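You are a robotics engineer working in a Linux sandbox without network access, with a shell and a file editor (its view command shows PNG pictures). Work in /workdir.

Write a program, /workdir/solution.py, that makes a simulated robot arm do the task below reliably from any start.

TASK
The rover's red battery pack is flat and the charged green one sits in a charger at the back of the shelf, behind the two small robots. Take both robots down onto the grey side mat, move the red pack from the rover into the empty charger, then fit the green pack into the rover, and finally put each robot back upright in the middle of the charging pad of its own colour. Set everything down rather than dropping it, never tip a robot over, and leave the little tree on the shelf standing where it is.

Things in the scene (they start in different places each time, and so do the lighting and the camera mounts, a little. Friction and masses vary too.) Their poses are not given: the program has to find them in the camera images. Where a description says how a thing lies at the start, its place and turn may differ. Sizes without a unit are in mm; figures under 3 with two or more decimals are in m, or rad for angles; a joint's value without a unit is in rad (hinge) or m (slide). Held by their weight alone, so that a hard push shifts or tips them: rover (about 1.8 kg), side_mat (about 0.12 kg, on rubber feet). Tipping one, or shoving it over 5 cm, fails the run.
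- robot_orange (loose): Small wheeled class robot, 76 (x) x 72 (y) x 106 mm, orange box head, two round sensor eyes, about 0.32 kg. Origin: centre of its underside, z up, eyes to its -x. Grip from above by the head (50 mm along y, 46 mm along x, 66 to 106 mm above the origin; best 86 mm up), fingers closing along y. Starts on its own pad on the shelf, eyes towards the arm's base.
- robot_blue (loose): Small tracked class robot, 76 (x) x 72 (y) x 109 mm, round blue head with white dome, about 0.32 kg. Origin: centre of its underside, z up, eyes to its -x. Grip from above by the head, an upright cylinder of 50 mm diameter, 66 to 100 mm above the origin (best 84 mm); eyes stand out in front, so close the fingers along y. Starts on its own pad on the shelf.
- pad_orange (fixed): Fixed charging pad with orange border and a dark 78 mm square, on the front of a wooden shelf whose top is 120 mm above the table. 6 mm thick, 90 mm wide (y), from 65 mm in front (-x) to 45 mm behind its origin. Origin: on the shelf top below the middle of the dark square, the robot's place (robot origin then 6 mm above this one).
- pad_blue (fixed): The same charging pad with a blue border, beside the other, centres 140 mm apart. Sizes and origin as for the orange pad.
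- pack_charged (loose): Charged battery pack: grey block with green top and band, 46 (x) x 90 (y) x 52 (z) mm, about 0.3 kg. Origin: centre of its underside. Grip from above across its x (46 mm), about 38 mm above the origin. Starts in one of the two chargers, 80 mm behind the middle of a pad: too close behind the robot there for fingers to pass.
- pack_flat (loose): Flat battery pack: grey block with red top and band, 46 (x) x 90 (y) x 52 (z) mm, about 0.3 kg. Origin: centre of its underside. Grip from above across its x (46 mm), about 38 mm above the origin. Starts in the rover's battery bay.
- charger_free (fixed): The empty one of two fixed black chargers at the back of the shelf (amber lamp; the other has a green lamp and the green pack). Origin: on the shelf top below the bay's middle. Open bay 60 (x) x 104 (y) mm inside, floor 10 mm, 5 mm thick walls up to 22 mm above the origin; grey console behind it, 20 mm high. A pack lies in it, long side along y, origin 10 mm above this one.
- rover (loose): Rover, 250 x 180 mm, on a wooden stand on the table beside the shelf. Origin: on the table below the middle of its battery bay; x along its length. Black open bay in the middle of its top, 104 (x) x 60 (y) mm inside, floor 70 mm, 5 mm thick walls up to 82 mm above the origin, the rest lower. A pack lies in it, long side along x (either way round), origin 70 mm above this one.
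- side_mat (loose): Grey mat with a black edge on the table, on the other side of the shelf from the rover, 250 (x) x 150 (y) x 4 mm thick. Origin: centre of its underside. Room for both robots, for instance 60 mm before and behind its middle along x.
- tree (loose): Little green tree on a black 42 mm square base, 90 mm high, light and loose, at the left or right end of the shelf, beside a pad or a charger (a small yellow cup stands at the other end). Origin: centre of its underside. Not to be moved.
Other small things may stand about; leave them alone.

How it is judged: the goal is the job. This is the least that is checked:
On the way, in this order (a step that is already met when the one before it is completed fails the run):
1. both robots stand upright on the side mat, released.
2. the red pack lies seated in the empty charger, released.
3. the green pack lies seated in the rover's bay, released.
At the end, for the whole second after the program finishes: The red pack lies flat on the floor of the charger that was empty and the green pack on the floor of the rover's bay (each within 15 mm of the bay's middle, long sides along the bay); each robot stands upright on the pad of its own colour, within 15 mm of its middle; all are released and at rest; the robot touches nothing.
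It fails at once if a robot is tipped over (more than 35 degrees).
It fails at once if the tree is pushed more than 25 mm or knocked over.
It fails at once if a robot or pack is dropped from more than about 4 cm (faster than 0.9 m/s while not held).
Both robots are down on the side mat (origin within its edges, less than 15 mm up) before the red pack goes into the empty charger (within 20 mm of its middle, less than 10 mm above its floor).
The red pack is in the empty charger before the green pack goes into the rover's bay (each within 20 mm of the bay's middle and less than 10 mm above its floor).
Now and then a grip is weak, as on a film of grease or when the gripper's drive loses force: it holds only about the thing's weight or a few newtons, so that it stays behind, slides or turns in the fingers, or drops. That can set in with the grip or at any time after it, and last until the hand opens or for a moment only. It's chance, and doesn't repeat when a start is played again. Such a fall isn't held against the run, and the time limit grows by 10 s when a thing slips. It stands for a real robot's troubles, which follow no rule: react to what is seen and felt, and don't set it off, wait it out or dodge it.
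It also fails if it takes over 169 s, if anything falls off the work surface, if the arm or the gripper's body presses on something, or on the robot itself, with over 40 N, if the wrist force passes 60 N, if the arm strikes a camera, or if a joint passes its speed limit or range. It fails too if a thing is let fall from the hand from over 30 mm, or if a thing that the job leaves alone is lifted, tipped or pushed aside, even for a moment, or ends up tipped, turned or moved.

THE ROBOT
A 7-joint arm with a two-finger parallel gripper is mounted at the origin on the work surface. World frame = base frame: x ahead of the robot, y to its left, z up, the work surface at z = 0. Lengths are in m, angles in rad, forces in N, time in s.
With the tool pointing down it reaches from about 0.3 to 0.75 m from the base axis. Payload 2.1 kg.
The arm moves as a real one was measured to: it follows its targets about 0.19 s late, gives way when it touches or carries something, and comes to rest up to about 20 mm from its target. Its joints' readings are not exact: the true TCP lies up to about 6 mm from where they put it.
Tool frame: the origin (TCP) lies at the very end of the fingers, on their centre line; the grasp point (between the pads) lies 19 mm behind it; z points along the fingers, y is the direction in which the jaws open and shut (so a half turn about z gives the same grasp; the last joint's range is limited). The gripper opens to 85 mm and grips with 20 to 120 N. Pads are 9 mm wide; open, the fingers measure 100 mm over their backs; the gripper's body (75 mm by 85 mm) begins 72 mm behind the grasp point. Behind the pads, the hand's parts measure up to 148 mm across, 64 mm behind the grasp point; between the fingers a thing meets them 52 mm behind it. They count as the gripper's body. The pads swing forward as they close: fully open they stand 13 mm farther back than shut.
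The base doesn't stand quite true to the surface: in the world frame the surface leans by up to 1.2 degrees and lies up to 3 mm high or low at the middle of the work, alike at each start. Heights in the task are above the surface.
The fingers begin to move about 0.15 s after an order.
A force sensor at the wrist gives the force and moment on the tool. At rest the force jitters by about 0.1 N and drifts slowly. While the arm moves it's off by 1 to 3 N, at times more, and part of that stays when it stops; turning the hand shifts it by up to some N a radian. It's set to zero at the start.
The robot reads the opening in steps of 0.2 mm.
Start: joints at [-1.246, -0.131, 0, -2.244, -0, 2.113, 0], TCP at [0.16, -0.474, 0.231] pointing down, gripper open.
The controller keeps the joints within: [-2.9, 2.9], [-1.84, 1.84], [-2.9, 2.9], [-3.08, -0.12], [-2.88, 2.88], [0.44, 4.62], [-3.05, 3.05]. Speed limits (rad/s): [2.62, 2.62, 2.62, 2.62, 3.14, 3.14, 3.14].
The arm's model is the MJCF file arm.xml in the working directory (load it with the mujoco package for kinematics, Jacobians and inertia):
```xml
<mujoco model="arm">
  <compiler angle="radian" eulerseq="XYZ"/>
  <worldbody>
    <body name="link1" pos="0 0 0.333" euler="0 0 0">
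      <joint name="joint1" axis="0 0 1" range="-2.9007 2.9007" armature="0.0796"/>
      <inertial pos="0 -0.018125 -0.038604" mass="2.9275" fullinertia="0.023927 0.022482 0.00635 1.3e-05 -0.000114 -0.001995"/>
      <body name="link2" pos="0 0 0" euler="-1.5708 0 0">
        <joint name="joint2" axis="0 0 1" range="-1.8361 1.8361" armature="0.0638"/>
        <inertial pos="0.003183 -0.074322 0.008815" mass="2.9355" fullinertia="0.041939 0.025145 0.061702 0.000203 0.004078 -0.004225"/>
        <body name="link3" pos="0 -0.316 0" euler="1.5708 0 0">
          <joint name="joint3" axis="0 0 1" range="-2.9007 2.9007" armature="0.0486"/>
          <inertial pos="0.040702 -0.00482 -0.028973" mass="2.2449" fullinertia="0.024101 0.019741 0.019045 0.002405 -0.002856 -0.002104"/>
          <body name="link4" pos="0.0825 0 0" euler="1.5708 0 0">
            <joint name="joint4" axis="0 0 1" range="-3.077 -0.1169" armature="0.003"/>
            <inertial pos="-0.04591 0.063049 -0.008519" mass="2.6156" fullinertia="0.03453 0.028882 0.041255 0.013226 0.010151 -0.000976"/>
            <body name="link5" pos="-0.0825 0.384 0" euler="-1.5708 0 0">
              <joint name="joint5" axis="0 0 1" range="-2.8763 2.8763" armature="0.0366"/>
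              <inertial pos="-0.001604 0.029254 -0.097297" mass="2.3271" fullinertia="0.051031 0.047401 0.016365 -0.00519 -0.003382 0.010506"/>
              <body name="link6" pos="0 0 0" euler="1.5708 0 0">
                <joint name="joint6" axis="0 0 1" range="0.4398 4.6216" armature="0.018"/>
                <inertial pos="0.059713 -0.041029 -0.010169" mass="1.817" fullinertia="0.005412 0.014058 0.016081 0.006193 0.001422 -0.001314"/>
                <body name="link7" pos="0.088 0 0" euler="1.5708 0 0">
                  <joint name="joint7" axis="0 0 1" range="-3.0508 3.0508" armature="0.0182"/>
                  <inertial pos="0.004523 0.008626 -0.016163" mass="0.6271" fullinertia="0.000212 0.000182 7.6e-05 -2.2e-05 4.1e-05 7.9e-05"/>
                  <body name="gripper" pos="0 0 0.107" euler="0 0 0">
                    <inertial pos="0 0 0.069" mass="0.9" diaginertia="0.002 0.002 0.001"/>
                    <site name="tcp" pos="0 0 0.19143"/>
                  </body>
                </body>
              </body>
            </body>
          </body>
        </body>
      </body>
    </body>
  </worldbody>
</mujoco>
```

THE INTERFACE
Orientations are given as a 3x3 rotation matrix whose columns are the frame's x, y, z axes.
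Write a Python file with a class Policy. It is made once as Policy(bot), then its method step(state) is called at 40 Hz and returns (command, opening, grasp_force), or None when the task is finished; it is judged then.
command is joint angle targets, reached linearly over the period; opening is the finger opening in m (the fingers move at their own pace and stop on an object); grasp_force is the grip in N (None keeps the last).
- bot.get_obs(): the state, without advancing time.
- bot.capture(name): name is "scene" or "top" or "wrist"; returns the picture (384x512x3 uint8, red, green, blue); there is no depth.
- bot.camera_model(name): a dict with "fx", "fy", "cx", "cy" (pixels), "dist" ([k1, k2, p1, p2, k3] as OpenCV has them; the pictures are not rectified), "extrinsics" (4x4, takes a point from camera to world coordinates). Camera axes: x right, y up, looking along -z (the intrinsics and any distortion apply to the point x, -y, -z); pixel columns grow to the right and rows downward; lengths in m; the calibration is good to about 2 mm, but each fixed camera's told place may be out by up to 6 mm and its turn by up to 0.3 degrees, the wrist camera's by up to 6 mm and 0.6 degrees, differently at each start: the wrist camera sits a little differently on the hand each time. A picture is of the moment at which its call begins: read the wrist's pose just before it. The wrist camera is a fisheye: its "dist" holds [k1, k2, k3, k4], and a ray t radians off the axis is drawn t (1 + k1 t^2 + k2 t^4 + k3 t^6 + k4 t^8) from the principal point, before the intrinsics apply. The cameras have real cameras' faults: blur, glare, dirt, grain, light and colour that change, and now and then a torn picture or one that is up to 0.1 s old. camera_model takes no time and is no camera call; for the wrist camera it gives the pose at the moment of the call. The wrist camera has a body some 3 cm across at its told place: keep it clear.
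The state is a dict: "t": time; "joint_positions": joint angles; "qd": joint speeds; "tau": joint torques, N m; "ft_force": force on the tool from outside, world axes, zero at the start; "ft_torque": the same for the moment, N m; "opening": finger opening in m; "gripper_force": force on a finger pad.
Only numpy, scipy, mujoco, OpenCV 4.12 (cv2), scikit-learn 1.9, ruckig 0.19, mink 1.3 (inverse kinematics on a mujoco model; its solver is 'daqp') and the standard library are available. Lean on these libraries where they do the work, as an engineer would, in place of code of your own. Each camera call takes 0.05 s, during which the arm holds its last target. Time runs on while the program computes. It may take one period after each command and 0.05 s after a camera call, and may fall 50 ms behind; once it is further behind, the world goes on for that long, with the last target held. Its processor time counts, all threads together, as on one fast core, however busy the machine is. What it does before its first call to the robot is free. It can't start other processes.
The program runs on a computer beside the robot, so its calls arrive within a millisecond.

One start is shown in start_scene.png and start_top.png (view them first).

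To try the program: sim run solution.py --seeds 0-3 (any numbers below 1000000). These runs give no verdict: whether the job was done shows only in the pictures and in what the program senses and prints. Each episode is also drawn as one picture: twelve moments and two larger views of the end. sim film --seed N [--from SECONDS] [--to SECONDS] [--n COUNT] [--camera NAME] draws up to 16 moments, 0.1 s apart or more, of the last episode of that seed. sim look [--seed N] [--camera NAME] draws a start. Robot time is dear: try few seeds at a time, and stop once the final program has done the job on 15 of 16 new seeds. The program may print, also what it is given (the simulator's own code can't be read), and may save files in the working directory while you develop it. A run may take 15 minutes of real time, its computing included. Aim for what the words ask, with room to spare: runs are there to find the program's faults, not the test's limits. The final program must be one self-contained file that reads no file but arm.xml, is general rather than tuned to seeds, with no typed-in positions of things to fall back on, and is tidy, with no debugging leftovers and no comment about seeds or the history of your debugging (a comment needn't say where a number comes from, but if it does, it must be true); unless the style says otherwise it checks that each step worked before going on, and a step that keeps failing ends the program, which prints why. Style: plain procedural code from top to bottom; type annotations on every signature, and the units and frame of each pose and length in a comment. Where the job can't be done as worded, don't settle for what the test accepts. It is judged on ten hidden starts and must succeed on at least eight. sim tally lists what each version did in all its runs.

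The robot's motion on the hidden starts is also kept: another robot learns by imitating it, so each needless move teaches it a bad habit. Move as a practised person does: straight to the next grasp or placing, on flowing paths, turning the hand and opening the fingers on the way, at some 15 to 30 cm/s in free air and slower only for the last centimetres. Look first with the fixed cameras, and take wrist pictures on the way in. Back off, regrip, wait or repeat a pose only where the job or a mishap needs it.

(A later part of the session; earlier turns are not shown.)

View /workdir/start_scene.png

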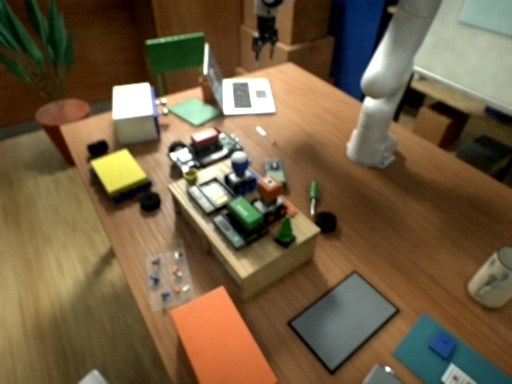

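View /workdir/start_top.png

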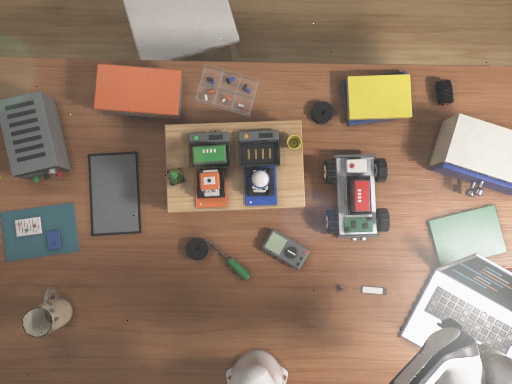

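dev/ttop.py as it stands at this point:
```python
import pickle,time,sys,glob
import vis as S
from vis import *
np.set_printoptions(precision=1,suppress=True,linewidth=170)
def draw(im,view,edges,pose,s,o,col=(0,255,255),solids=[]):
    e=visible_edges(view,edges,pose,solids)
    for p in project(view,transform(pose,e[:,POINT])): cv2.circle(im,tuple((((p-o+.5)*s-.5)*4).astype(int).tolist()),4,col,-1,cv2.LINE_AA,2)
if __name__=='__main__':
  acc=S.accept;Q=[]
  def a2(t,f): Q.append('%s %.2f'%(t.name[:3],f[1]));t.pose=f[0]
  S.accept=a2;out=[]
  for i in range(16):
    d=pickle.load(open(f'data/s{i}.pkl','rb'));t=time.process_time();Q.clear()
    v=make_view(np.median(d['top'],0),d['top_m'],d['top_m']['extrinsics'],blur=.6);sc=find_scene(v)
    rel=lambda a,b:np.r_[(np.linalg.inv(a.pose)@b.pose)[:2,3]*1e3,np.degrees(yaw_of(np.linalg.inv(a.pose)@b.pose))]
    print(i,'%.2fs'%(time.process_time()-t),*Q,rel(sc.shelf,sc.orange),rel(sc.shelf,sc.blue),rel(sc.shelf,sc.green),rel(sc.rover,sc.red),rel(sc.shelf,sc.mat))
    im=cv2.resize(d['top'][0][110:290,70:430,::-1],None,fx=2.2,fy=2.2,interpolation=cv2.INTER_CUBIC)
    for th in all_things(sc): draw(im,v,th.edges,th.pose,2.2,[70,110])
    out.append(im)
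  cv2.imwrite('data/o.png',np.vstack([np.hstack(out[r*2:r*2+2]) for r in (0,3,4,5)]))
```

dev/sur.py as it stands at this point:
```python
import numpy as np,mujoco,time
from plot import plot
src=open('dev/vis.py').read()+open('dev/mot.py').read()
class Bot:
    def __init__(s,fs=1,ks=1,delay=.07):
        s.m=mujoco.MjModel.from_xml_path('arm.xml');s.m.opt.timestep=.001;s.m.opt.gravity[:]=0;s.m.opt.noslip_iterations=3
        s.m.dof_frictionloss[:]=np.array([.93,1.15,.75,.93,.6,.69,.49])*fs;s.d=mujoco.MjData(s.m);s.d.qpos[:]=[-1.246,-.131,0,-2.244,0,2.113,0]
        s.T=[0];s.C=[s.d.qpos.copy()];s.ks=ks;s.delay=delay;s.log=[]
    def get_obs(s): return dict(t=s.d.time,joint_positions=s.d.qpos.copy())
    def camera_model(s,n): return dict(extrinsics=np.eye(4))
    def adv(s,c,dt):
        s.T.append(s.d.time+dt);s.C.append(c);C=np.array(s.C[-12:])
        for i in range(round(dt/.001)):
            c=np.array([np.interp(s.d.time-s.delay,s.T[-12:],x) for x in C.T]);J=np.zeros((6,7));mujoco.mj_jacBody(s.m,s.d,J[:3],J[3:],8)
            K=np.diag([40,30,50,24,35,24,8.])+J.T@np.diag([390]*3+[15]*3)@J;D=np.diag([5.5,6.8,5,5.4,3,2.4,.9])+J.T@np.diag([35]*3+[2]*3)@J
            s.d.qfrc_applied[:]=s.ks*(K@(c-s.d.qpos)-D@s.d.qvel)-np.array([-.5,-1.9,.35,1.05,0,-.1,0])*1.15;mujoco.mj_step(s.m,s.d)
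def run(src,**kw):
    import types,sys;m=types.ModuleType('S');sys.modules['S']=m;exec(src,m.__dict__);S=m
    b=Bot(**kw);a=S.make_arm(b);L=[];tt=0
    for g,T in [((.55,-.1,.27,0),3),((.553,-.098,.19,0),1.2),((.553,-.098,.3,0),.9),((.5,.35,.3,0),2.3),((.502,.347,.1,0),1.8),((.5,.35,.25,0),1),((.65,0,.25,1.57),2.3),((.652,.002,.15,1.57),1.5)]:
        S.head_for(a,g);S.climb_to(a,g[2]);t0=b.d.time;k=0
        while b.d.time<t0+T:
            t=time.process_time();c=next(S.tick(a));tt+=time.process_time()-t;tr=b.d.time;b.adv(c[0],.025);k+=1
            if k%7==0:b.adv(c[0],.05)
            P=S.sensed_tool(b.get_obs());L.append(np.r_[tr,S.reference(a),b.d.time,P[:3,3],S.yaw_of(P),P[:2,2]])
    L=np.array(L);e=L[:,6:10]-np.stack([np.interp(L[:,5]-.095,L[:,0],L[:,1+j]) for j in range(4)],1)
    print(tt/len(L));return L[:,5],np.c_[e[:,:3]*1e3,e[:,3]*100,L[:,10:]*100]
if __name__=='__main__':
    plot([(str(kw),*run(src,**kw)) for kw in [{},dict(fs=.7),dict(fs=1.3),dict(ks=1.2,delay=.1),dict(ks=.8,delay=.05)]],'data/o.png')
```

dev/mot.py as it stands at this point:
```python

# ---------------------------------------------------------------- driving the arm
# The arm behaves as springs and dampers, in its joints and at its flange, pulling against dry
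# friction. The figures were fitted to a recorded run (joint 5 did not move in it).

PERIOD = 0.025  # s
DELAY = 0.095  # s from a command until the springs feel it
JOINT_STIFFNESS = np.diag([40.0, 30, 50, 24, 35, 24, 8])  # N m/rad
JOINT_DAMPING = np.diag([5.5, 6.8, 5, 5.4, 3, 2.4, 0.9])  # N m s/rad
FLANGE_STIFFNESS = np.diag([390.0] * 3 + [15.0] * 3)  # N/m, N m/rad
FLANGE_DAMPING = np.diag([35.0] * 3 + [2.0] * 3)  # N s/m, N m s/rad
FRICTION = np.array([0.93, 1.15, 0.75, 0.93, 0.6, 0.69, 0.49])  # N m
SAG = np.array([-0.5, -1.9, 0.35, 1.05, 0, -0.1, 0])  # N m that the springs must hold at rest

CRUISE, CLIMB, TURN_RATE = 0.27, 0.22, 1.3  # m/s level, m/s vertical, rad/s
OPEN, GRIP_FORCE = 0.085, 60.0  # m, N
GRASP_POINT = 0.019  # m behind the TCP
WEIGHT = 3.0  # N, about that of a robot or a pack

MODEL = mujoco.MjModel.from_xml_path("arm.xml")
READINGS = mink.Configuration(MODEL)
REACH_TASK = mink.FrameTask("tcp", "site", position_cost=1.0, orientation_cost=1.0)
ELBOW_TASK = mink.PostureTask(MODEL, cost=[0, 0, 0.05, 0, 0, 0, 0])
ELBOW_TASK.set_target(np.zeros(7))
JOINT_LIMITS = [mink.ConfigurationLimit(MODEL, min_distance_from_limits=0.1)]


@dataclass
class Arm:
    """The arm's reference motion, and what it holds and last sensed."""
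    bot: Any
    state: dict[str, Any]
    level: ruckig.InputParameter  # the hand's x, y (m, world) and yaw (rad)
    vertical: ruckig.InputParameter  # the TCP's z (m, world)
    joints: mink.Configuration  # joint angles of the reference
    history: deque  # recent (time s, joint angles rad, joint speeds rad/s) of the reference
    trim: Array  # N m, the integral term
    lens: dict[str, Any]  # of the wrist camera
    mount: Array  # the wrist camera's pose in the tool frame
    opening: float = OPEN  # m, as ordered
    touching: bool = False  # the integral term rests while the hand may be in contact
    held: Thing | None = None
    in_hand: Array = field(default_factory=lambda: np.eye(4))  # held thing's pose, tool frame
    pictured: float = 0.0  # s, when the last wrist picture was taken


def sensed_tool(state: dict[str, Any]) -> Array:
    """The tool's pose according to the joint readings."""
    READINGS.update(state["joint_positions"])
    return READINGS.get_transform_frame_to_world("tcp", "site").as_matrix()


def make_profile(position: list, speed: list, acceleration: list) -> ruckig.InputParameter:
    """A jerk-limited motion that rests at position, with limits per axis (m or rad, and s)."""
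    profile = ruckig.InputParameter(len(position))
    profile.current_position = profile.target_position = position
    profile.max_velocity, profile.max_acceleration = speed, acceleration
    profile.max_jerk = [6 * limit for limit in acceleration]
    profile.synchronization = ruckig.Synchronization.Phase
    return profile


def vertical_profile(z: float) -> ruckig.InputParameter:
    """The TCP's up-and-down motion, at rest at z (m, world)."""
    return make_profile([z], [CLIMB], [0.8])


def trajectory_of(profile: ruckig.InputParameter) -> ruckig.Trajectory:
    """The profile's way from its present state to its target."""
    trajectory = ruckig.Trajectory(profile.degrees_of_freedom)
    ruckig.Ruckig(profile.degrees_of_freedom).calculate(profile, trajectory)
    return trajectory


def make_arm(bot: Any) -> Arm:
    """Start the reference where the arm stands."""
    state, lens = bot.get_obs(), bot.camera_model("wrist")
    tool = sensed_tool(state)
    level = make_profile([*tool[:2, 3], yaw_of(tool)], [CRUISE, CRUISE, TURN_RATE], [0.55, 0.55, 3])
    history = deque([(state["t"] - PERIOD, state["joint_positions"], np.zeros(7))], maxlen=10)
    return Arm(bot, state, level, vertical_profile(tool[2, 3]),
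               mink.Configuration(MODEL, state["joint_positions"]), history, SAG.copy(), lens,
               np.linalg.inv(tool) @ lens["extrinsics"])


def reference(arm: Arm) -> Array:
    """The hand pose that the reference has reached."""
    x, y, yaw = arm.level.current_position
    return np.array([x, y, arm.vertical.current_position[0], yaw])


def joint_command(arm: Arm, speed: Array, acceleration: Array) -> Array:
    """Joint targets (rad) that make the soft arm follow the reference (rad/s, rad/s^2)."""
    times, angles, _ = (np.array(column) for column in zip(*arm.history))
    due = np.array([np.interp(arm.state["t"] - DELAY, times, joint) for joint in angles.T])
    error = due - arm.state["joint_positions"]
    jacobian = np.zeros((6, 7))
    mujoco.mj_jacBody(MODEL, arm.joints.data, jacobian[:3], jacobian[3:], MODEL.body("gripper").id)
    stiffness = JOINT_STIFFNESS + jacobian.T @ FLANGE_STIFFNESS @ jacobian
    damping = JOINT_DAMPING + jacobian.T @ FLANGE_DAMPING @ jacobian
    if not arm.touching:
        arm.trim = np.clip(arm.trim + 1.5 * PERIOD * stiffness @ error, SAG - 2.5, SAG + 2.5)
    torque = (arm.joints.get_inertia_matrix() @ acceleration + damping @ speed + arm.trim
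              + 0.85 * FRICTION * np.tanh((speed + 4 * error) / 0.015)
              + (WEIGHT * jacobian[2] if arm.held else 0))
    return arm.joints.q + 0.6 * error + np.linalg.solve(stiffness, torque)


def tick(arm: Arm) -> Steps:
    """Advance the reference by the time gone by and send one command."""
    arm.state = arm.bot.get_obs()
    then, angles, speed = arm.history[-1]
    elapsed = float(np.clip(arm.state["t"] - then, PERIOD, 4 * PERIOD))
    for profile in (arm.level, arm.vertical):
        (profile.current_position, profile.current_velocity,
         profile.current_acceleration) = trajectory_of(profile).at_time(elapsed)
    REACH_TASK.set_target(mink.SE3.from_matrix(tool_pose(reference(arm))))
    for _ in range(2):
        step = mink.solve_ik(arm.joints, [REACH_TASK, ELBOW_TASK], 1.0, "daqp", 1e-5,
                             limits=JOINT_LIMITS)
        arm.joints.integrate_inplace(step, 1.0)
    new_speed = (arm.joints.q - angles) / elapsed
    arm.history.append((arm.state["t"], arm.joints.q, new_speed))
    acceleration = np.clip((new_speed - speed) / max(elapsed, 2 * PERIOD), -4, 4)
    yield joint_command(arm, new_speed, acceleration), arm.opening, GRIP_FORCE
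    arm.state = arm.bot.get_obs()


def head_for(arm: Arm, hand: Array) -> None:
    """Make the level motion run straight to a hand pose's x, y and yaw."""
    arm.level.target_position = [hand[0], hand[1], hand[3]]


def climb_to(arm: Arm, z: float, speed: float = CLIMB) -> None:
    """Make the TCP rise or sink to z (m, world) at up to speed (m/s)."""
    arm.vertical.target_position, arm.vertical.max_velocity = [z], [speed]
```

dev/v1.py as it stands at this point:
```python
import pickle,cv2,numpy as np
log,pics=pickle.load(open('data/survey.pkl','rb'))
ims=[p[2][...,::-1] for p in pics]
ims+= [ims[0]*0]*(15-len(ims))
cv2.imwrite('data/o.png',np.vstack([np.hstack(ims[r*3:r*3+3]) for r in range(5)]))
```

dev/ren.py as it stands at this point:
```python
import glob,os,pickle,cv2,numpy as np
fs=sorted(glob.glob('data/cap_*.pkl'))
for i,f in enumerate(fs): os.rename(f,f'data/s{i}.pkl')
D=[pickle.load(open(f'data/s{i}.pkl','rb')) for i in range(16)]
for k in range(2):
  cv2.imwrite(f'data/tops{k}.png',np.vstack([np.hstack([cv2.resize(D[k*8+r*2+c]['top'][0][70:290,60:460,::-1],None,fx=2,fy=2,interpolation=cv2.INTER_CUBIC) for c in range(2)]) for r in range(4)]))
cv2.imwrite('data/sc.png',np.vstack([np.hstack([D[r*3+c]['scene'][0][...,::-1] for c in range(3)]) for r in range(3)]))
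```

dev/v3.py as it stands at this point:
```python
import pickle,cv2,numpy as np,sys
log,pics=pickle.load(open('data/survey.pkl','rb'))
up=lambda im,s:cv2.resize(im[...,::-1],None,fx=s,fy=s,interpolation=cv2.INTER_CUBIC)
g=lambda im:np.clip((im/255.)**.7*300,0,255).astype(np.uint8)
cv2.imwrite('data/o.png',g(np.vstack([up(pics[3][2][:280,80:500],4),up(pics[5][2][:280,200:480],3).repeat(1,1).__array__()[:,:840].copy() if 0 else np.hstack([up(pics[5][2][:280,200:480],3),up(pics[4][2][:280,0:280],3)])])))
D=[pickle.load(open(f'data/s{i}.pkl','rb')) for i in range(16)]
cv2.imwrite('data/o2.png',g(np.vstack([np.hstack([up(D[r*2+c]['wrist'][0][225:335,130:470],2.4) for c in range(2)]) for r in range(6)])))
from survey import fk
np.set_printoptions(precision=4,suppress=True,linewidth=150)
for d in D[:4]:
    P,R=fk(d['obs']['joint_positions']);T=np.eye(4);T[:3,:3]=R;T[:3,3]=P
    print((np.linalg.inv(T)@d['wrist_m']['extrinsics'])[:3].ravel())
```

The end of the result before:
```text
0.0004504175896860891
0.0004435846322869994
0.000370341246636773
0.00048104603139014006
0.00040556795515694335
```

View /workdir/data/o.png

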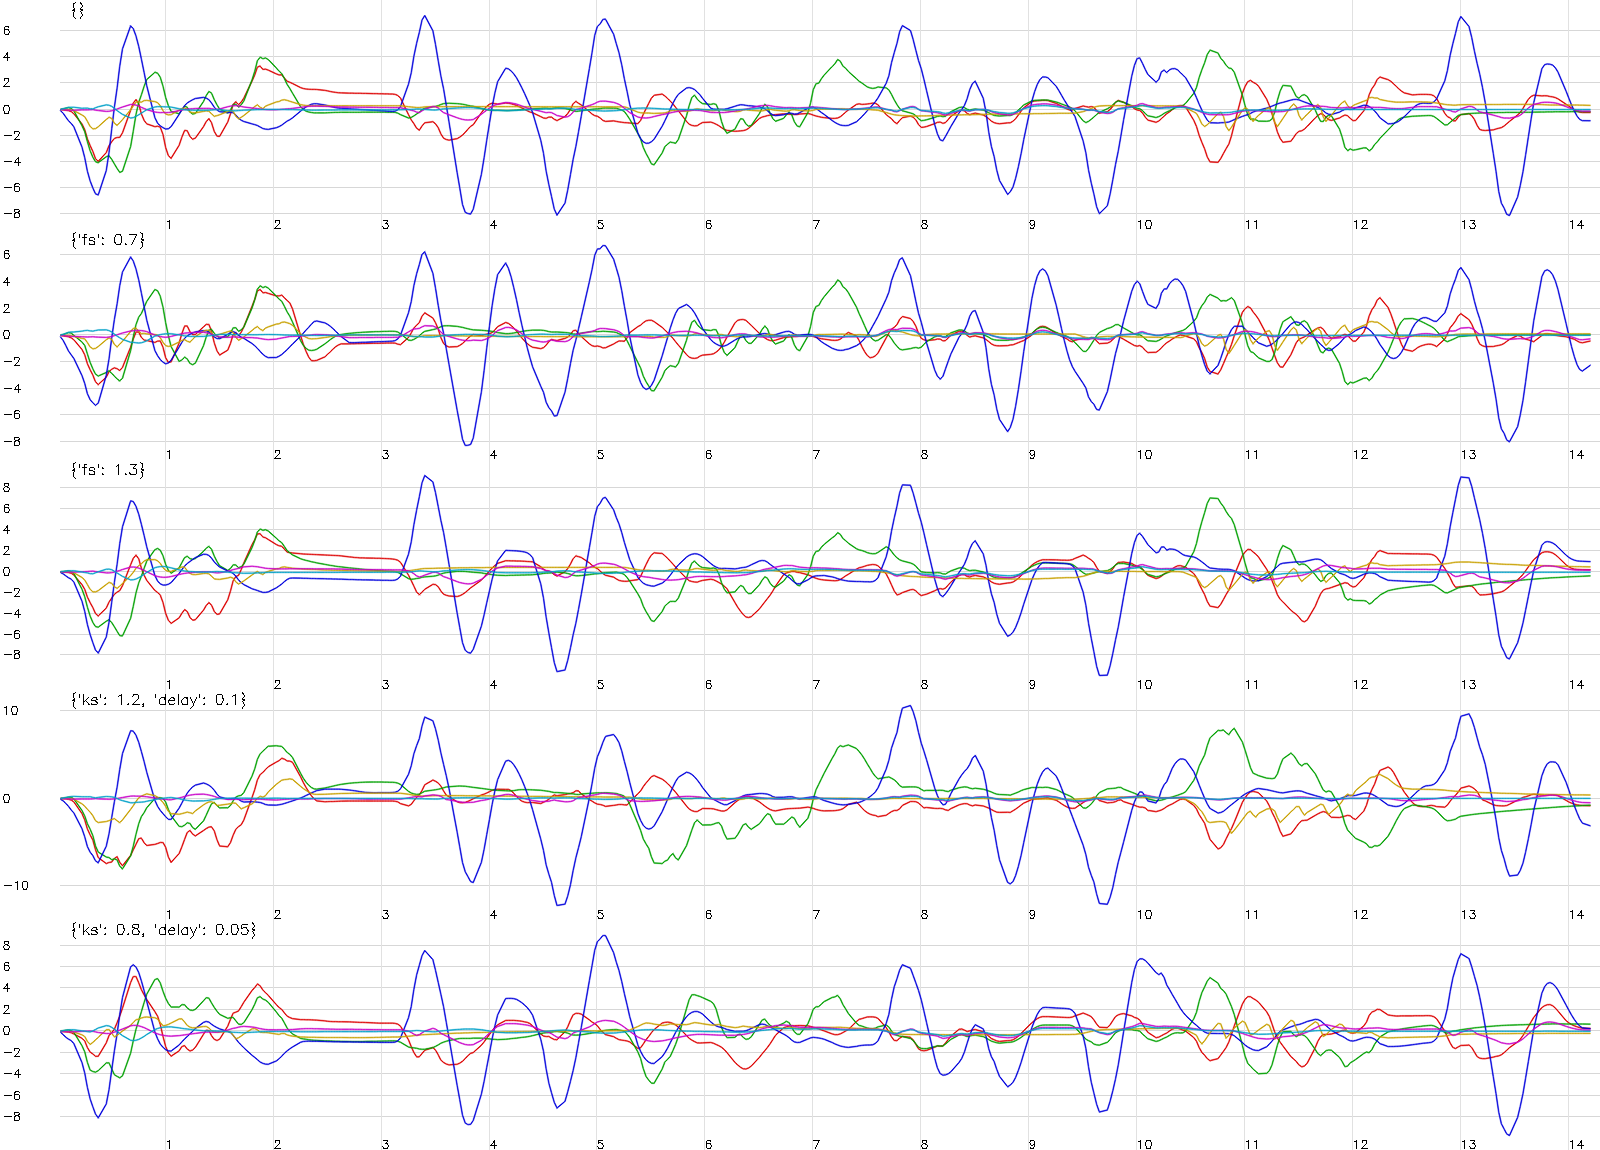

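```bash
cd /workdir; python - <<'E'
s=open('dev/mot.py').read()
a=s.index('def joint_command');b=s.index('def head_for')
s=s[:a]+'''def joint_rates(arm: Arm) -> Array:
    """The reference's joint speeds (rad/s) and accelerations (rad/s^2), the elbow kept still."""
    jacobian = np.zeros((6, 7))
    mujoco.mj_jacSite(MODEL, arm.joints.data, jacobian[:3], jacobian[3:], MODEL.site("tcp").id)
    jacobian[:, 2] = 0
    rates = [(arm.level.current_velocity, arm.vertical.current_velocity),
             (arm.level.current_acceleration, arm.vertical.current_acceleration)]
    twists = np.array([[x, y, z, 0, 0, yaw] for (x, y, yaw), (z,) in rates])
    return np.linalg.solve(jacobian.T @ jacobian + 1e-4 * np.eye(7), jacobian.T @ twists.T).T


def joint_command(arm: Arm) -> Array:
    """Joint targets (rad) that make the soft, late arm follow the reference."""
    times, angles = (np.array(column) for column in zip(*arm.history))
    due = np.array([np.interp(arm.state["t"] - DELAY, times, joint) for joint in angles.T])
    error = due - arm.state["joint_positions"]
    speed, acceleration = joint_rates(arm)
    jacobian = np.zeros((6, 7))
    mujoco.mj_jacBody(MODEL, arm.joints.data, jacobian[:3], jacobian[3:], MODEL.body("gripper").id)
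    stiffness = JOINT_STIFFNESS + jacobian.T @ FLANGE_STIFFNESS @ jacobian
    damping = JOINT_DAMPING + jacobian.T @ FLANGE_DAMPING @ jacobian
    if not arm.touching:
        arm.trim = np.clip(arm.trim + 1.5 * PERIOD * stiffness @ error, SAG - 2.5, SAG + 2.5)
    torque = (arm.joints.get_inertia_matrix() @ acceleration + damping @ speed + arm.trim
              + 0.85 * FRICTION * np.tanh((speed + 4 * error) / 0.015)
              + (WEIGHT * jacobian[2] if arm.held else 0))
    return arm.joints.q + 0.6 * error + np.linalg.solve(stiffness, torque)


def tick(arm: Arm) -> Steps:
    """Advance the reference by the time gone by and send one command."""
    arm.state = arm.bot.get_obs()
    elapsed = float(np.clip(arm.state["t"] - arm.history[-1][0], PERIOD, 4 * PERIOD))
    for profile in (arm.level, arm.vertical):
        (profile.current_position, profile.current_velocity,
         profile.current_acceleration) = trajectory_of(profile).at_time(elapsed)
    REACH_TASK.set_target(mink.SE3.from_matrix(tool_pose(reference(arm))))
    for _ in range(2):
        step = mink.solve_ik(arm.joints, [REACH_TASK, ELBOW_TASK], 1.0, "daqp", 1e-5,
                             limits=JOINT_LIMITS)
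        arm.joints.integrate_inplace(step, 1.0)
    arm.history.append((arm.state["t"], arm.joints.q))
    yield joint_command(arm), arm.opening, GRIP_FORCE
    arm.state = arm.bot.get_obs()


'''+s[b:]
s=s.replace('state["joint_positions"], np.zeros(7))]','state["joint_positions"])]').replace('joint angles rad, joint speeds rad/s)','joint angles rad)').replace('[CLIMB], [0.8]','[CLIMB], [0.65]').replace('6 * limit','5 * limit')
open('dev/mot.py','w').write(s)
E
python dev/sur.py
cat > dev/job.py <<'E'


# ---------------------------------------------------------------- looking with the wrist camera
# Spreads: how far the truth may lie from what is believed; m, m, m, rad, rad, rad, world axes.

FIXTURE = np.array([0.009, 0.009, 0.006, 0.008, 0.008, 0.02])
STANDING = np.array([0.004, 0.004, 0.001, 0.005, 0.005, 0.05])
LYING_ANYHOW = np.array([0.005, 0.005, 0.010, 0.10, 0.10, 0.08])
IN_HAND = np.array([0.003, 0.003, 0.006, 0.02, 0.02, 0.04])
MOUNT = np.array([0.003, 0.003, 0.004, 0.005, 0.005, 0.005])
PICTURE_GAP = 0.17  # s between wrist pictures


def take_view(arm: Arm) -> tuple[View, Array]:
    """A wrist picture and the tool's pose at that moment."""
    state = arm.bot.get_obs()
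    tool, arm.pictured = sensed_tool(state), state["t"]
    return make_view(arm.bot.capture("wrist"), arm.lens, tool @ arm.mount, LOWEST_FREE_ROW), tool


def calibrate_mount(arm: Arm, pictures: list[Array]) -> None:
    """Correct the wrist camera's mount from where the open fingers show in its pictures."""
    view = make_view(np.mean(pictures, 0, dtype=np.float32), arm.lens, arm.mount)
    edges = finger_edges()
    poses = np.concatenate([pose_grid(make_pose(0, 0, z), (0.008, 0.008), 0.001, np.zeros(1))
                            for z in np.arange(-0.008, 0.009, 0.002)])
    start = poses[np.argmax(agreement(view, edges[::3], poses))]
    fingers = refine(view, edges, start, np.eye(4), MOUNT)
    if agreement(view, edges, fingers[None])[0] > GOOD_FIT:
        arm.mount = np.linalg.inv(fingers) @ arm.mount
    else:
        print("The fingers do not show well; keeping the wrist camera's told place.")


def in_the_way(arm: Arm, scene: Scene, tool: Array, of: Thing) -> list[Solid]:
    """What may hide the thing from the wrist camera, with the tool at that pose."""
    half = arm.state["opening"] / 2 / MM
    fingers = boxes((-8, half, -70, 6, half + 25, 0), (-8, -half - 25, -70, 6, -half, 0))
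    return [(tool, fingers)] + [(tool @ arm.in_hand if thing is arm.held else thing.pose,
                                 thing.solids) for thing in all_things(scene) if thing is not of]


def upright(pose: Array) -> Array:
    """The pose without its tilt."""
    return make_pose(*pose[:3, 3], yaw_of(pose))


def see(arm: Arm, scene: Scene, view: View, tool: Array, thing: Thing, prior: Array,
        spread: Array) -> Array | None:
    """The thing's pose in a wrist picture, or None if it does not show near the prior pose."""
    pose, score = fit(view, thing.edges, prior, spread, in_the_way(arm, scene, tool, thing))
    return pose if score > GOOD_FIT else None


def see_standing(arm: Arm, scene: Scene, view: View, tool: Array,
                 thing: Thing) -> tuple[Array | None, Array | None]:
    """The poses of the thing's support and of the thing itself, None for what does not show."""
    base = thing.support and see(arm, scene, view, tool, thing.support,
                                 upright(thing.support.pose), FIXTURE)
    if base is None:
        return None, see(arm, scene, view, tool, thing, thing.pose, LYING_ANYHOW)
    prior = base @ np.linalg.inv(thing.support.pose) @ thing.pose
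    return base, see(arm, scene, view, tool, thing, prior, STANDING)


def shift_support(scene: Scene, support: Thing, pose: Array) -> None:
    """Give a support a better pose, and with it all that stands on it."""
    for thing in all_things(scene):
        if thing.support is support:
            thing.pose = pose @ np.linalg.inv(support.pose) @ thing.pose
    support.pose = pose


def track_held(arm: Arm, scene: Scene, view: View, tool: Array) -> None:
    """Update where the held thing sits between the fingers."""
    pose = see(arm, scene, view, tool, arm.held, tool @ arm.in_hand, IN_HAND)
    if pose is not None:
        arm.in_hand = np.linalg.inv(tool) @ pose


# ---------------------------------------------------------------- paths

HAND_RADIUS = 0.075  # m, level reach of the hand and its load around the TCP
MARGIN = 0.025  # m kept above whatever the path crosses
STEEPNESS = 6.0  # m of rise per m of level travel when leaving or nearing a place
HOVER = 0.03  # m above the last obstacle at which the hand waits if it is not yet lined up
SHELF_ENDS = boxes((-75, 145, 0, 175, 195, 90), (-75, -195, 0, 175, -145, 90),  # tree and cup
                   (45, -127, 0, 143, 127, 22))  # chargers; all in the shelf frame
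ROVER_BODY = boxes((-125, -90, 0, 125, 90, 85))  # rover frame


class Mishap(Exception):
    """One try at moving a thing went wrong; the message says how."""


def hang(arm: Arm) -> float:
    """How far (m) the held thing's underside is below the TCP."""
    return float(arm.in_hand[2, 3]) if arm.held else 0.0


def skyline(arm: Arm, scene: Scene, path: Array) -> Array:
    """The lowest safe TCP height (m, world) at each (x, y) of a path (m, world)."""
    solids = [(scene.shelf.pose, SHELF_ENDS), (scene.rover.pose, ROVER_BODY)]
    solids += [(thing.pose, thing.solids) for thing in all_things(scene) if thing is not arm.held]
    tops = np.zeros(len(path))
    for pose, corners in solids:
        local = (path - pose[:2, 3]) @ upright(pose)[:2, :2]
        for low, high in corners:
            near = np.linalg.norm(local - np.clip(local, low[:2], high[:2]), axis=1) < HAND_RADIUS
            tops = np.maximum(tops, near * (pose[2, 3] + high[2]))
    return tops + MARGIN + hang(arm)


def plan_arch(arm: Arm, scene: Scene, goal: Array) -> tuple[float, float, float]:
    """Plan the lowest arch over the skyline to a hand pose, its three parts overlapping.

    Returns its height (m, world) and when (s from now) to start across and to start down.
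    """
    start = reference(arm)
    way = np.abs(goal[:2] - start[:2]) + 1e-6
    speed = CRUISE * way.max() / np.linalg.norm(way)
    arm.level.max_velocity = [speed, speed, TURN_RATE]
    head_for(arm, goal)
    across = trajectory_of(arm.level)
    head_for(arm, start)
    times = np.linspace(0, across.duration, 60)
    path = np.array([across.at_time(t)[0][:2] for t in times])
    needed = skyline(arm, scene, path)
    for end in (start, goal):
        needed = np.minimum(needed, end[2] + STEEPNESS * np.linalg.norm(path - end[:2], axis=1))
    top = max(needed.max(), goal[2], start[2])

    def passing_times(profile: ruckig.InputParameter, z: float) -> Array:
        """When (s) a vertical move to z (m, world) passes each needed height."""
        profile.target_position = [z]
        move = trajectory_of(profile)
        moments = np.linspace(0, move.duration, 40)
        heights = np.array([move.at_time(t)[0][0] for t in moments])
        order = np.argsort(heights)
        return np.interp(needed, heights[order], moments[order])

    climb_to(arm, top)
    go = np.max(passing_times(arm.vertical, top) - times, where=needed > start[2] + MM, initial=0)
    sink = np.max(times - passing_times(vertical_profile(top), goal[2]),
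                  where=needed > goal[2] + MM, initial=0)
    return top, go, go + sink


def check_grip(arm: Arm) -> None:
    """Notice when the held thing has left the fingers."""
    if arm.held and arm.state["opening"] < arm.held.grip_width - 0.008:
        raise Mishap("it slipped out of the fingers")


def approach(arm: Arm, scene: Scene, aim: Callable[[], Array], hover: float,
             look: Callable[[bool], bool]) -> Steps:
    """Arch over to hover m above the hand pose aim(), until lined up with it.

    look(near) is called now and then on the way and says whether the aim is confirmed.
    """
    _, go, sink = plan_arch(arm, scene, aim() + [0, 0, hover, 0])
    began, confirmed, arrived = arm.state["t"], False, None
    while True:
        now, goal = arm.state["t"], aim()
        if now - began >= go:
            head_for(arm, goal)
        if now - began >= sink:
            climb_to(arm, goal[2] + hover)
        yield from tick(arm)
        check_grip(arm)
        tool = sensed_tool(arm.state)
        off = np.linalg.norm(tool[:2, 3] - goal[:2])
        turn = abs(nearest_turn(yaw_of(tool) - goal[3], 0, 2 * np.pi))
        if off < 0.01 and abs(tool[2, 3] - goal[2] - hover) < 0.01:
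            arrived = arrived or now
        waited = now - arrived if arrived else 0.0
        if confirmed and off < 0.003 + 0.002 * waited and turn < 0.03 and now - began >= sink:
            return
        if waited > 2.5 or now - began > 10:
            raise Mishap("the hand could not be lined up")
        if now - arm.pictured > PICTURE_GAP:
            confirmed = look(off < 0.09 and turn < 0.6) or confirmed


def lower(arm: Arm, z: float, creep: float, firmness: float) -> Steps:
    """Sink, slowing to creep m/s by z (m, world), to just past it or until firmness N is felt.

    Returns whether something was touched.
    """
    felt = deque([arm.state["ft_force"][2]], maxlen=16)
    while True:
        above = reference(arm)[2] - z
        if arm.held:
            climb_to(arm, z - 0.02, min(CLIMB, creep + 3 * max(above - 0.010, 0)))
        else:
            climb_to(arm, z, min(CLIMB, creep + 3 * max(above - 0.010, 0)))
        arm.touching = arm.held is not None and above < 0.004
        yield from tick(arm)
        check_grip(arm)
        felt.append(arm.state["ft_force"][2])
        height = sensed_tool(arm.state)[2, 3]
        pushed = min(felt[-1], felt[-2]) - np.median(felt) > firmness
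        if pushed or height - reference(arm)[2] > 0.012 - DELAY * arm.vertical.current_velocity[0]:
            stop_sinking(arm, height)
            return True
        if reference(arm)[2] - arm.vertical.target_position[0] < 0.0005:
            return False


def stop_sinking(arm: Arm, z: float) -> None:
    """Rest the reference at z (m, world), where the hand has met something."""
    arm.vertical = vertical_profile(z)


def work_fingers(arm: Arm, opening: float) -> Steps:
    """Order an opening (m) and wait until the fingers have reached it or stopped on something."""
    arm.opening, arm.touching = opening, True
    began, recent = arm.state["t"], deque(maxlen=4)
    while arm.state["t"] - began < 1.5:
        yield from tick(arm)
        recent.append(arm.state["opening"])
        stopped = arm.state["t"] - began > 0.35 and np.ptp(recent) < 0.0005
        if stopped or abs(arm.state["opening"] - opening) < 0.006:
            break
    arm.touching = False


# ---------------------------------------------------------------- picking and placing

@dataclass
class Place:
    """Where a thing is to go."""
    name: str
    support: Thing
    pose: Array  # of the thing, in the support's frame
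    tolerance: float  # m, level distance within which it counts as well placed
    hand_yaw: float  # rad, world; the hand's yaw there, roughly


def agrees(sightings: list[Array], point: Array) -> bool:
    """Note a sighted point (m, world); say whether an earlier sighting bears it out.

    One picture alone may be torn or old.
    """
    borne_out = any(np.linalg.norm((point - earlier) * [1, 1, 0.6]) < 0.0025
                    for earlier in sightings)
    sightings.append(point)
    return borne_out


def pick(arm: Arm, scene: Scene, thing: Thing, hand_yaw: float, calibrate: bool) -> Steps:
    """Go to the thing, looking at it on the way in, and grip it with the hand near hand_yaw."""
    sightings, finger_pictures = [], []

    def aim() -> Array:
        """The hand pose for the grip."""
        x, y, z = transform(thing.pose, np.array([0, 0, thing.grip_height]))
        return np.array([x, y, z - GRASP_POINT, nearest_turn(yaw_of(thing.pose), hand_yaw, np.pi)])

    def look(near: bool) -> bool:
        """Picture the fingers while far off, and the thing when near."""
        if not near:
            if calibrate:
                arm.pictured = arm.state["t"]
                finger_pictures.append(arm.bot.capture("wrist"))
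            return False
        if finger_pictures:
            calibrate_mount(arm, finger_pictures)
            finger_pictures.clear()
            return False
        base, pose = see_standing(arm, scene, *take_view(arm), thing)
        if pose is None or not agrees(sightings, pose[:3, 3]):
            return False
        if base is not None:
            shift_support(scene, thing.support, base)
        thing.pose = pose
        return True

    hover = thing.height - thing.grip_height + GRASP_POINT + HOVER
    yield from approach(arm, scene, aim, hover, look)
    head_for(arm, aim())
    if (yield from lower(arm, aim()[2], 0.06, 7.0)):
        raise Mishap("the fingers met something on the way down")
    yield from work_fingers(arm, 0.0)
    if abs(arm.state["opening"] - thing.grip_width) > 0.005:
        raise Mishap("the fingers did not close on it squarely")
    view, tool = take_view(arm)
    arm.held, arm.in_hand = thing, np.linalg.inv(tool) @ thing.pose
    thing.support = None
    track_held(arm, scene, view, tool)


def put_down(arm: Arm, scene: Scene, place: Place) -> Steps:
    """Carry the held thing to its place, lower it until it stands, and let go."""
    thing, sightings = arm.held, []

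    def aim() -> Array:
        """The hand pose that puts the thing, as it now sits in the hand, in its place."""
        target = place.support.pose @ place.pose
        held = tool_pose(np.zeros(4)) @ arm.in_hand
        yaw = nearest_turn(yaw_of(target) - yaw_of(held), place.hand_yaw, thing.symmetry)
        return np.r_[target[:3, 3] - transform(make_pose(0, 0, 0, yaw), held[:3, 3]), yaw]

    def look(near: bool) -> bool:
        """Watch the thing in the hand, and when near, the place too."""
        view, tool = take_view(arm)
        track_held(arm, scene, view, tool)
        base = see(arm, scene, view, tool, place.support, upright(place.support.pose),
                   FIXTURE) if near else None
        if base is None or not agrees(sightings, (base @ place.pose)[:3, 3]):
            return False
        shift_support(scene, place.support, base)
        return True

    yield from approach(arm, scene, aim, HOVER + 0.012, look)
    head_for(arm, aim())
    touched = yield from lower(arm, aim()[2], 0.03, WEIGHT + 0.5)
    tool = sensed_tool(arm.state)
    print('   contact', touched, (tool[:3, 3] - aim()[:3]) * 1e3)
    if not touched or tool[2, 3] - aim()[2] > 0.007:
        raise JobFailed("it did not come down on the floor of its place")
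    thing.pose, thing.support, arm.held = tool @ arm.in_hand, place.support, None
    local = np.linalg.inv(place.support.pose) @ thing.pose
    thing.pose = place.support.pose @ make_pose(*local[:2, 3], place.pose[2, 3], yaw_of(local))
    yield from work_fingers(arm, OPEN)


def check_placed(arm: Arm, scene: Scene, thing: Thing, place: Place) -> Steps:
    """Rise clear of the thing, and see on the way that it stands well in its place."""
    climb_to(arm, thing.pose[2, 3] + thing.height + HOVER)
    for _ in range(6):
        base, pose = see_standing(arm, scene, *take_view(arm), thing)
        if base is not None and pose is not None:
            off = np.linalg.inv(base @ place.pose) @ pose
            print('   placed', off[:3, 3] * 1e3, np.degrees(yaw_of(off)), np.degrees(tilt_of(off)))
            if np.linalg.norm(off[:2, 3]) < place.tolerance:
                thing.pose = place.support.pose @ np.linalg.inv(base) @ pose
                return
        for _ in range(5):
            yield from tick(arm)
    raise Mishap("it is not seen standing well in its place")


def move(arm: Arm, scene: Scene, thing: Thing, hand_yaw: float, place: Place,
         calibrate: bool = False) -> Steps:
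    """Bring a thing to its place, gripping it with the hand near hand_yaw (rad, world)."""
    try:
        yield from pick(arm, scene, thing, hand_yaw, calibrate)
        yield from put_down(arm, scene, place)
        yield from check_placed(arm, scene, thing, place)
    except Mishap as mishap:
        raise JobFailed(str(mishap))
    print(f"{arm.state['t']:5.1f} s: the {thing.name} is {place.name}.")


# ---------------------------------------------------------------- the job

def look_from_above(bot: Any) -> Scene:
    """Find everything in the median of three top pictures."""
    lens = bot.camera_model("top")
    picture = np.median([bot.capture("top") for _ in range(3)], 0)
    return find_scene(make_view(picture, lens, lens["extrinsics"], blur=0.6))


def swap_battery(bot: Any) -> Steps:
    """The whole job, in order."""
    scene = look_from_above(bot)
    arm = make_arm(bot)
    shelf, rover, mat = scene.shelf, scene.rover, scene.mat
    ahead = yaw_of(shelf.pose)  # rad, world
    sides = {scene.orange: scene.orange_side, scene.blue: -scene.orange_side}
    near, far = sorted(sides, key=lambda robot: sides[robot] != scene.mat_side)

    # The robot nearer the mat leaves first and returns last, so that neither passes over the other.
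    for robot, x in ((near, MAT_SPOT_X), (far, -MAT_SPOT_X)):
        spot = Place("on the mat", mat, make_pose(x, 0, MAT_TOP), 0.02, ahead)
        yield from move(arm, scene, robot, ahead, spot, calibrate=robot is near)

    # Over the chargers the hand is turned so that its camera is towards the shelf's middle.
    across = ahead + scene.free_side * np.pi / 2  # rad, world
    bay = make_pose(CHARGER_X, scene.free_side * PAD_Y, CHARGER_FLOOR, np.pi / 2)
    yield from move(arm, scene, scene.red, ahead,
                    Place("in the empty charger", shelf, bay, 0.011, across))
    yield from move(arm, scene, scene.green, across,
                    Place("in the rover", rover, make_pose(0, 0, ROVER_FLOOR), 0.011, ahead))

    for robot in (far, near):
        pad = Place("on its pad", shelf, make_pose(0, sides[robot] * PAD_Y, PAD_TOP), 0.009, ahead)
        yield from move(arm, scene, robot, ahead, pad)

    while trajectory_of(arm.vertical).duration > PERIOD:
        yield from tick(arm)
    arm.vertical = vertical_profile(reference(arm)[2])
    for _ in range(4):
        yield from tick(arm)


class Policy:
    """Runs the job one command at a time."""

    def __init__(self, bot: Any) -> None:
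        self.job = swap_battery(bot)

    def step(self, state: dict[str, Any]) -> Command | None:
        """The next command, or None once the job is done or has failed."""
        try:
            return next(self.job, None)
        except JobFailed as failure:
            print(f"Stopped at {state['t']:.1f} s: {failure}.")
            return None
E
cat dev/vis.py dev/mot.py dev/job.py > solution.py
cat > dev/tfin.py <<'E'
import sys;sys.path.insert(0,'.')
import pickle,time,types
from solution import *
from ttop import draw
log,pics=pickle.load(open('data/survey.pkl','rb'))
sets=[([p[2] for p in pics[:12]],pics[0][0],pics[0][1])]+[(d['wrist'],d['obs'],d['wrist_m']) for d in (pickle.load(open(f'data/s{i}.pkl','rb')) for i in range(16))]
out=[]
for P,o,m in sets:
    a=types.SimpleNamespace(lens=m,mount=np.linalg.inv(sensed_tool(o))@m['extrinsics']);m0=a.mount;t=time.process_time();calibrate_mount(a,P);t=time.process_time()-t
    v=make_view(np.mean(P,0),m,a.mount);F=m0@np.linalg.inv(a.mount)
    print('%.3f'%t,F[:3,3]*1e3,np.degrees(Rotation.from_matrix(F[:3,:3]).as_rotvec()),agreement(v,finger_edges(),np.eye(4)[None])*100)
    im=cv2.resize(v.image[225:384,80:510,::-1].astype(np.uint8),None,fx=2,fy=2);draw(im,v,finger_edges(),np.eye(4),2,[80,225]);out.append(im)
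cv2.imwrite('data/o2.png',np.vstack([np.hstack(out[r*2:r*2+2]) for r in range(3)]))
E
python dev/tfin.py
```

View /workdir/data/o.png

```text
0.0005764493273542646
0.0005840933385650141
0.0005594212959641238
0.0005825039417040324
0.0006426013273542518
0.053 [ 2.5  5.2 -1.9] [-0.1 -0.1 -0. ] [70.2]
0.040 [ 2.1  5.2 -2.2] [-0.  -0.1 -0. ] [62.8]
0.033 [ 2.6 -0.3 -3.3] [-0.3 -0.2 -0.1] [75.1]
0.032 [ 4.   0.1 -0.8] [ 0.4 -0.2  0.2] [77.3]
0.033 [-4.4 -0.4  0.9] [ 0.2 -0.2  0.1] [75.]
0.034 [-0.9  1.1 -3.8] [-0.1 -0.3  0. ] [79.6]
0.034 [-1.8  1.1  3.2] [-0.1 -0.3 -0.2] [74.4]
0.029 [-0.7 -0.1 -6.1] [-0.2 -0.2  0. ] [71.6]
0.031 [-0.6  2.9 -2.7] [ 0.  -0.2 -0.2] [76.3]
0.035 [ 1.2  3.6 -2.8] [ 0.1 -0.1  0.4] [75.6]
0.033 [-0.5 -1.4 -3.2] [ 0.2 -0.3 -0.1] [68.]
0.029 [3.  5.2 1.4] [-0.2 -0.2  0. ] [75.4]
0.034 [ 4.2 -0.8  0.3] [ 0.5 -0.3  0. ] [80.2]
0.032 [-2.4  1.5 -5.2] [ 0.  -0.2  0.1] [66.8]
0.032 [-0.4 -2.1 -4.4] [ 0.4 -0.3  0.1] [66.3]
0.038 [ 2.1 -0.3 -2.5] [-0.  -0.2  0. ] [72.1]
0.034 [-1.   6.5 -4.8] [-0.  -0.   0.2] [67.]
```

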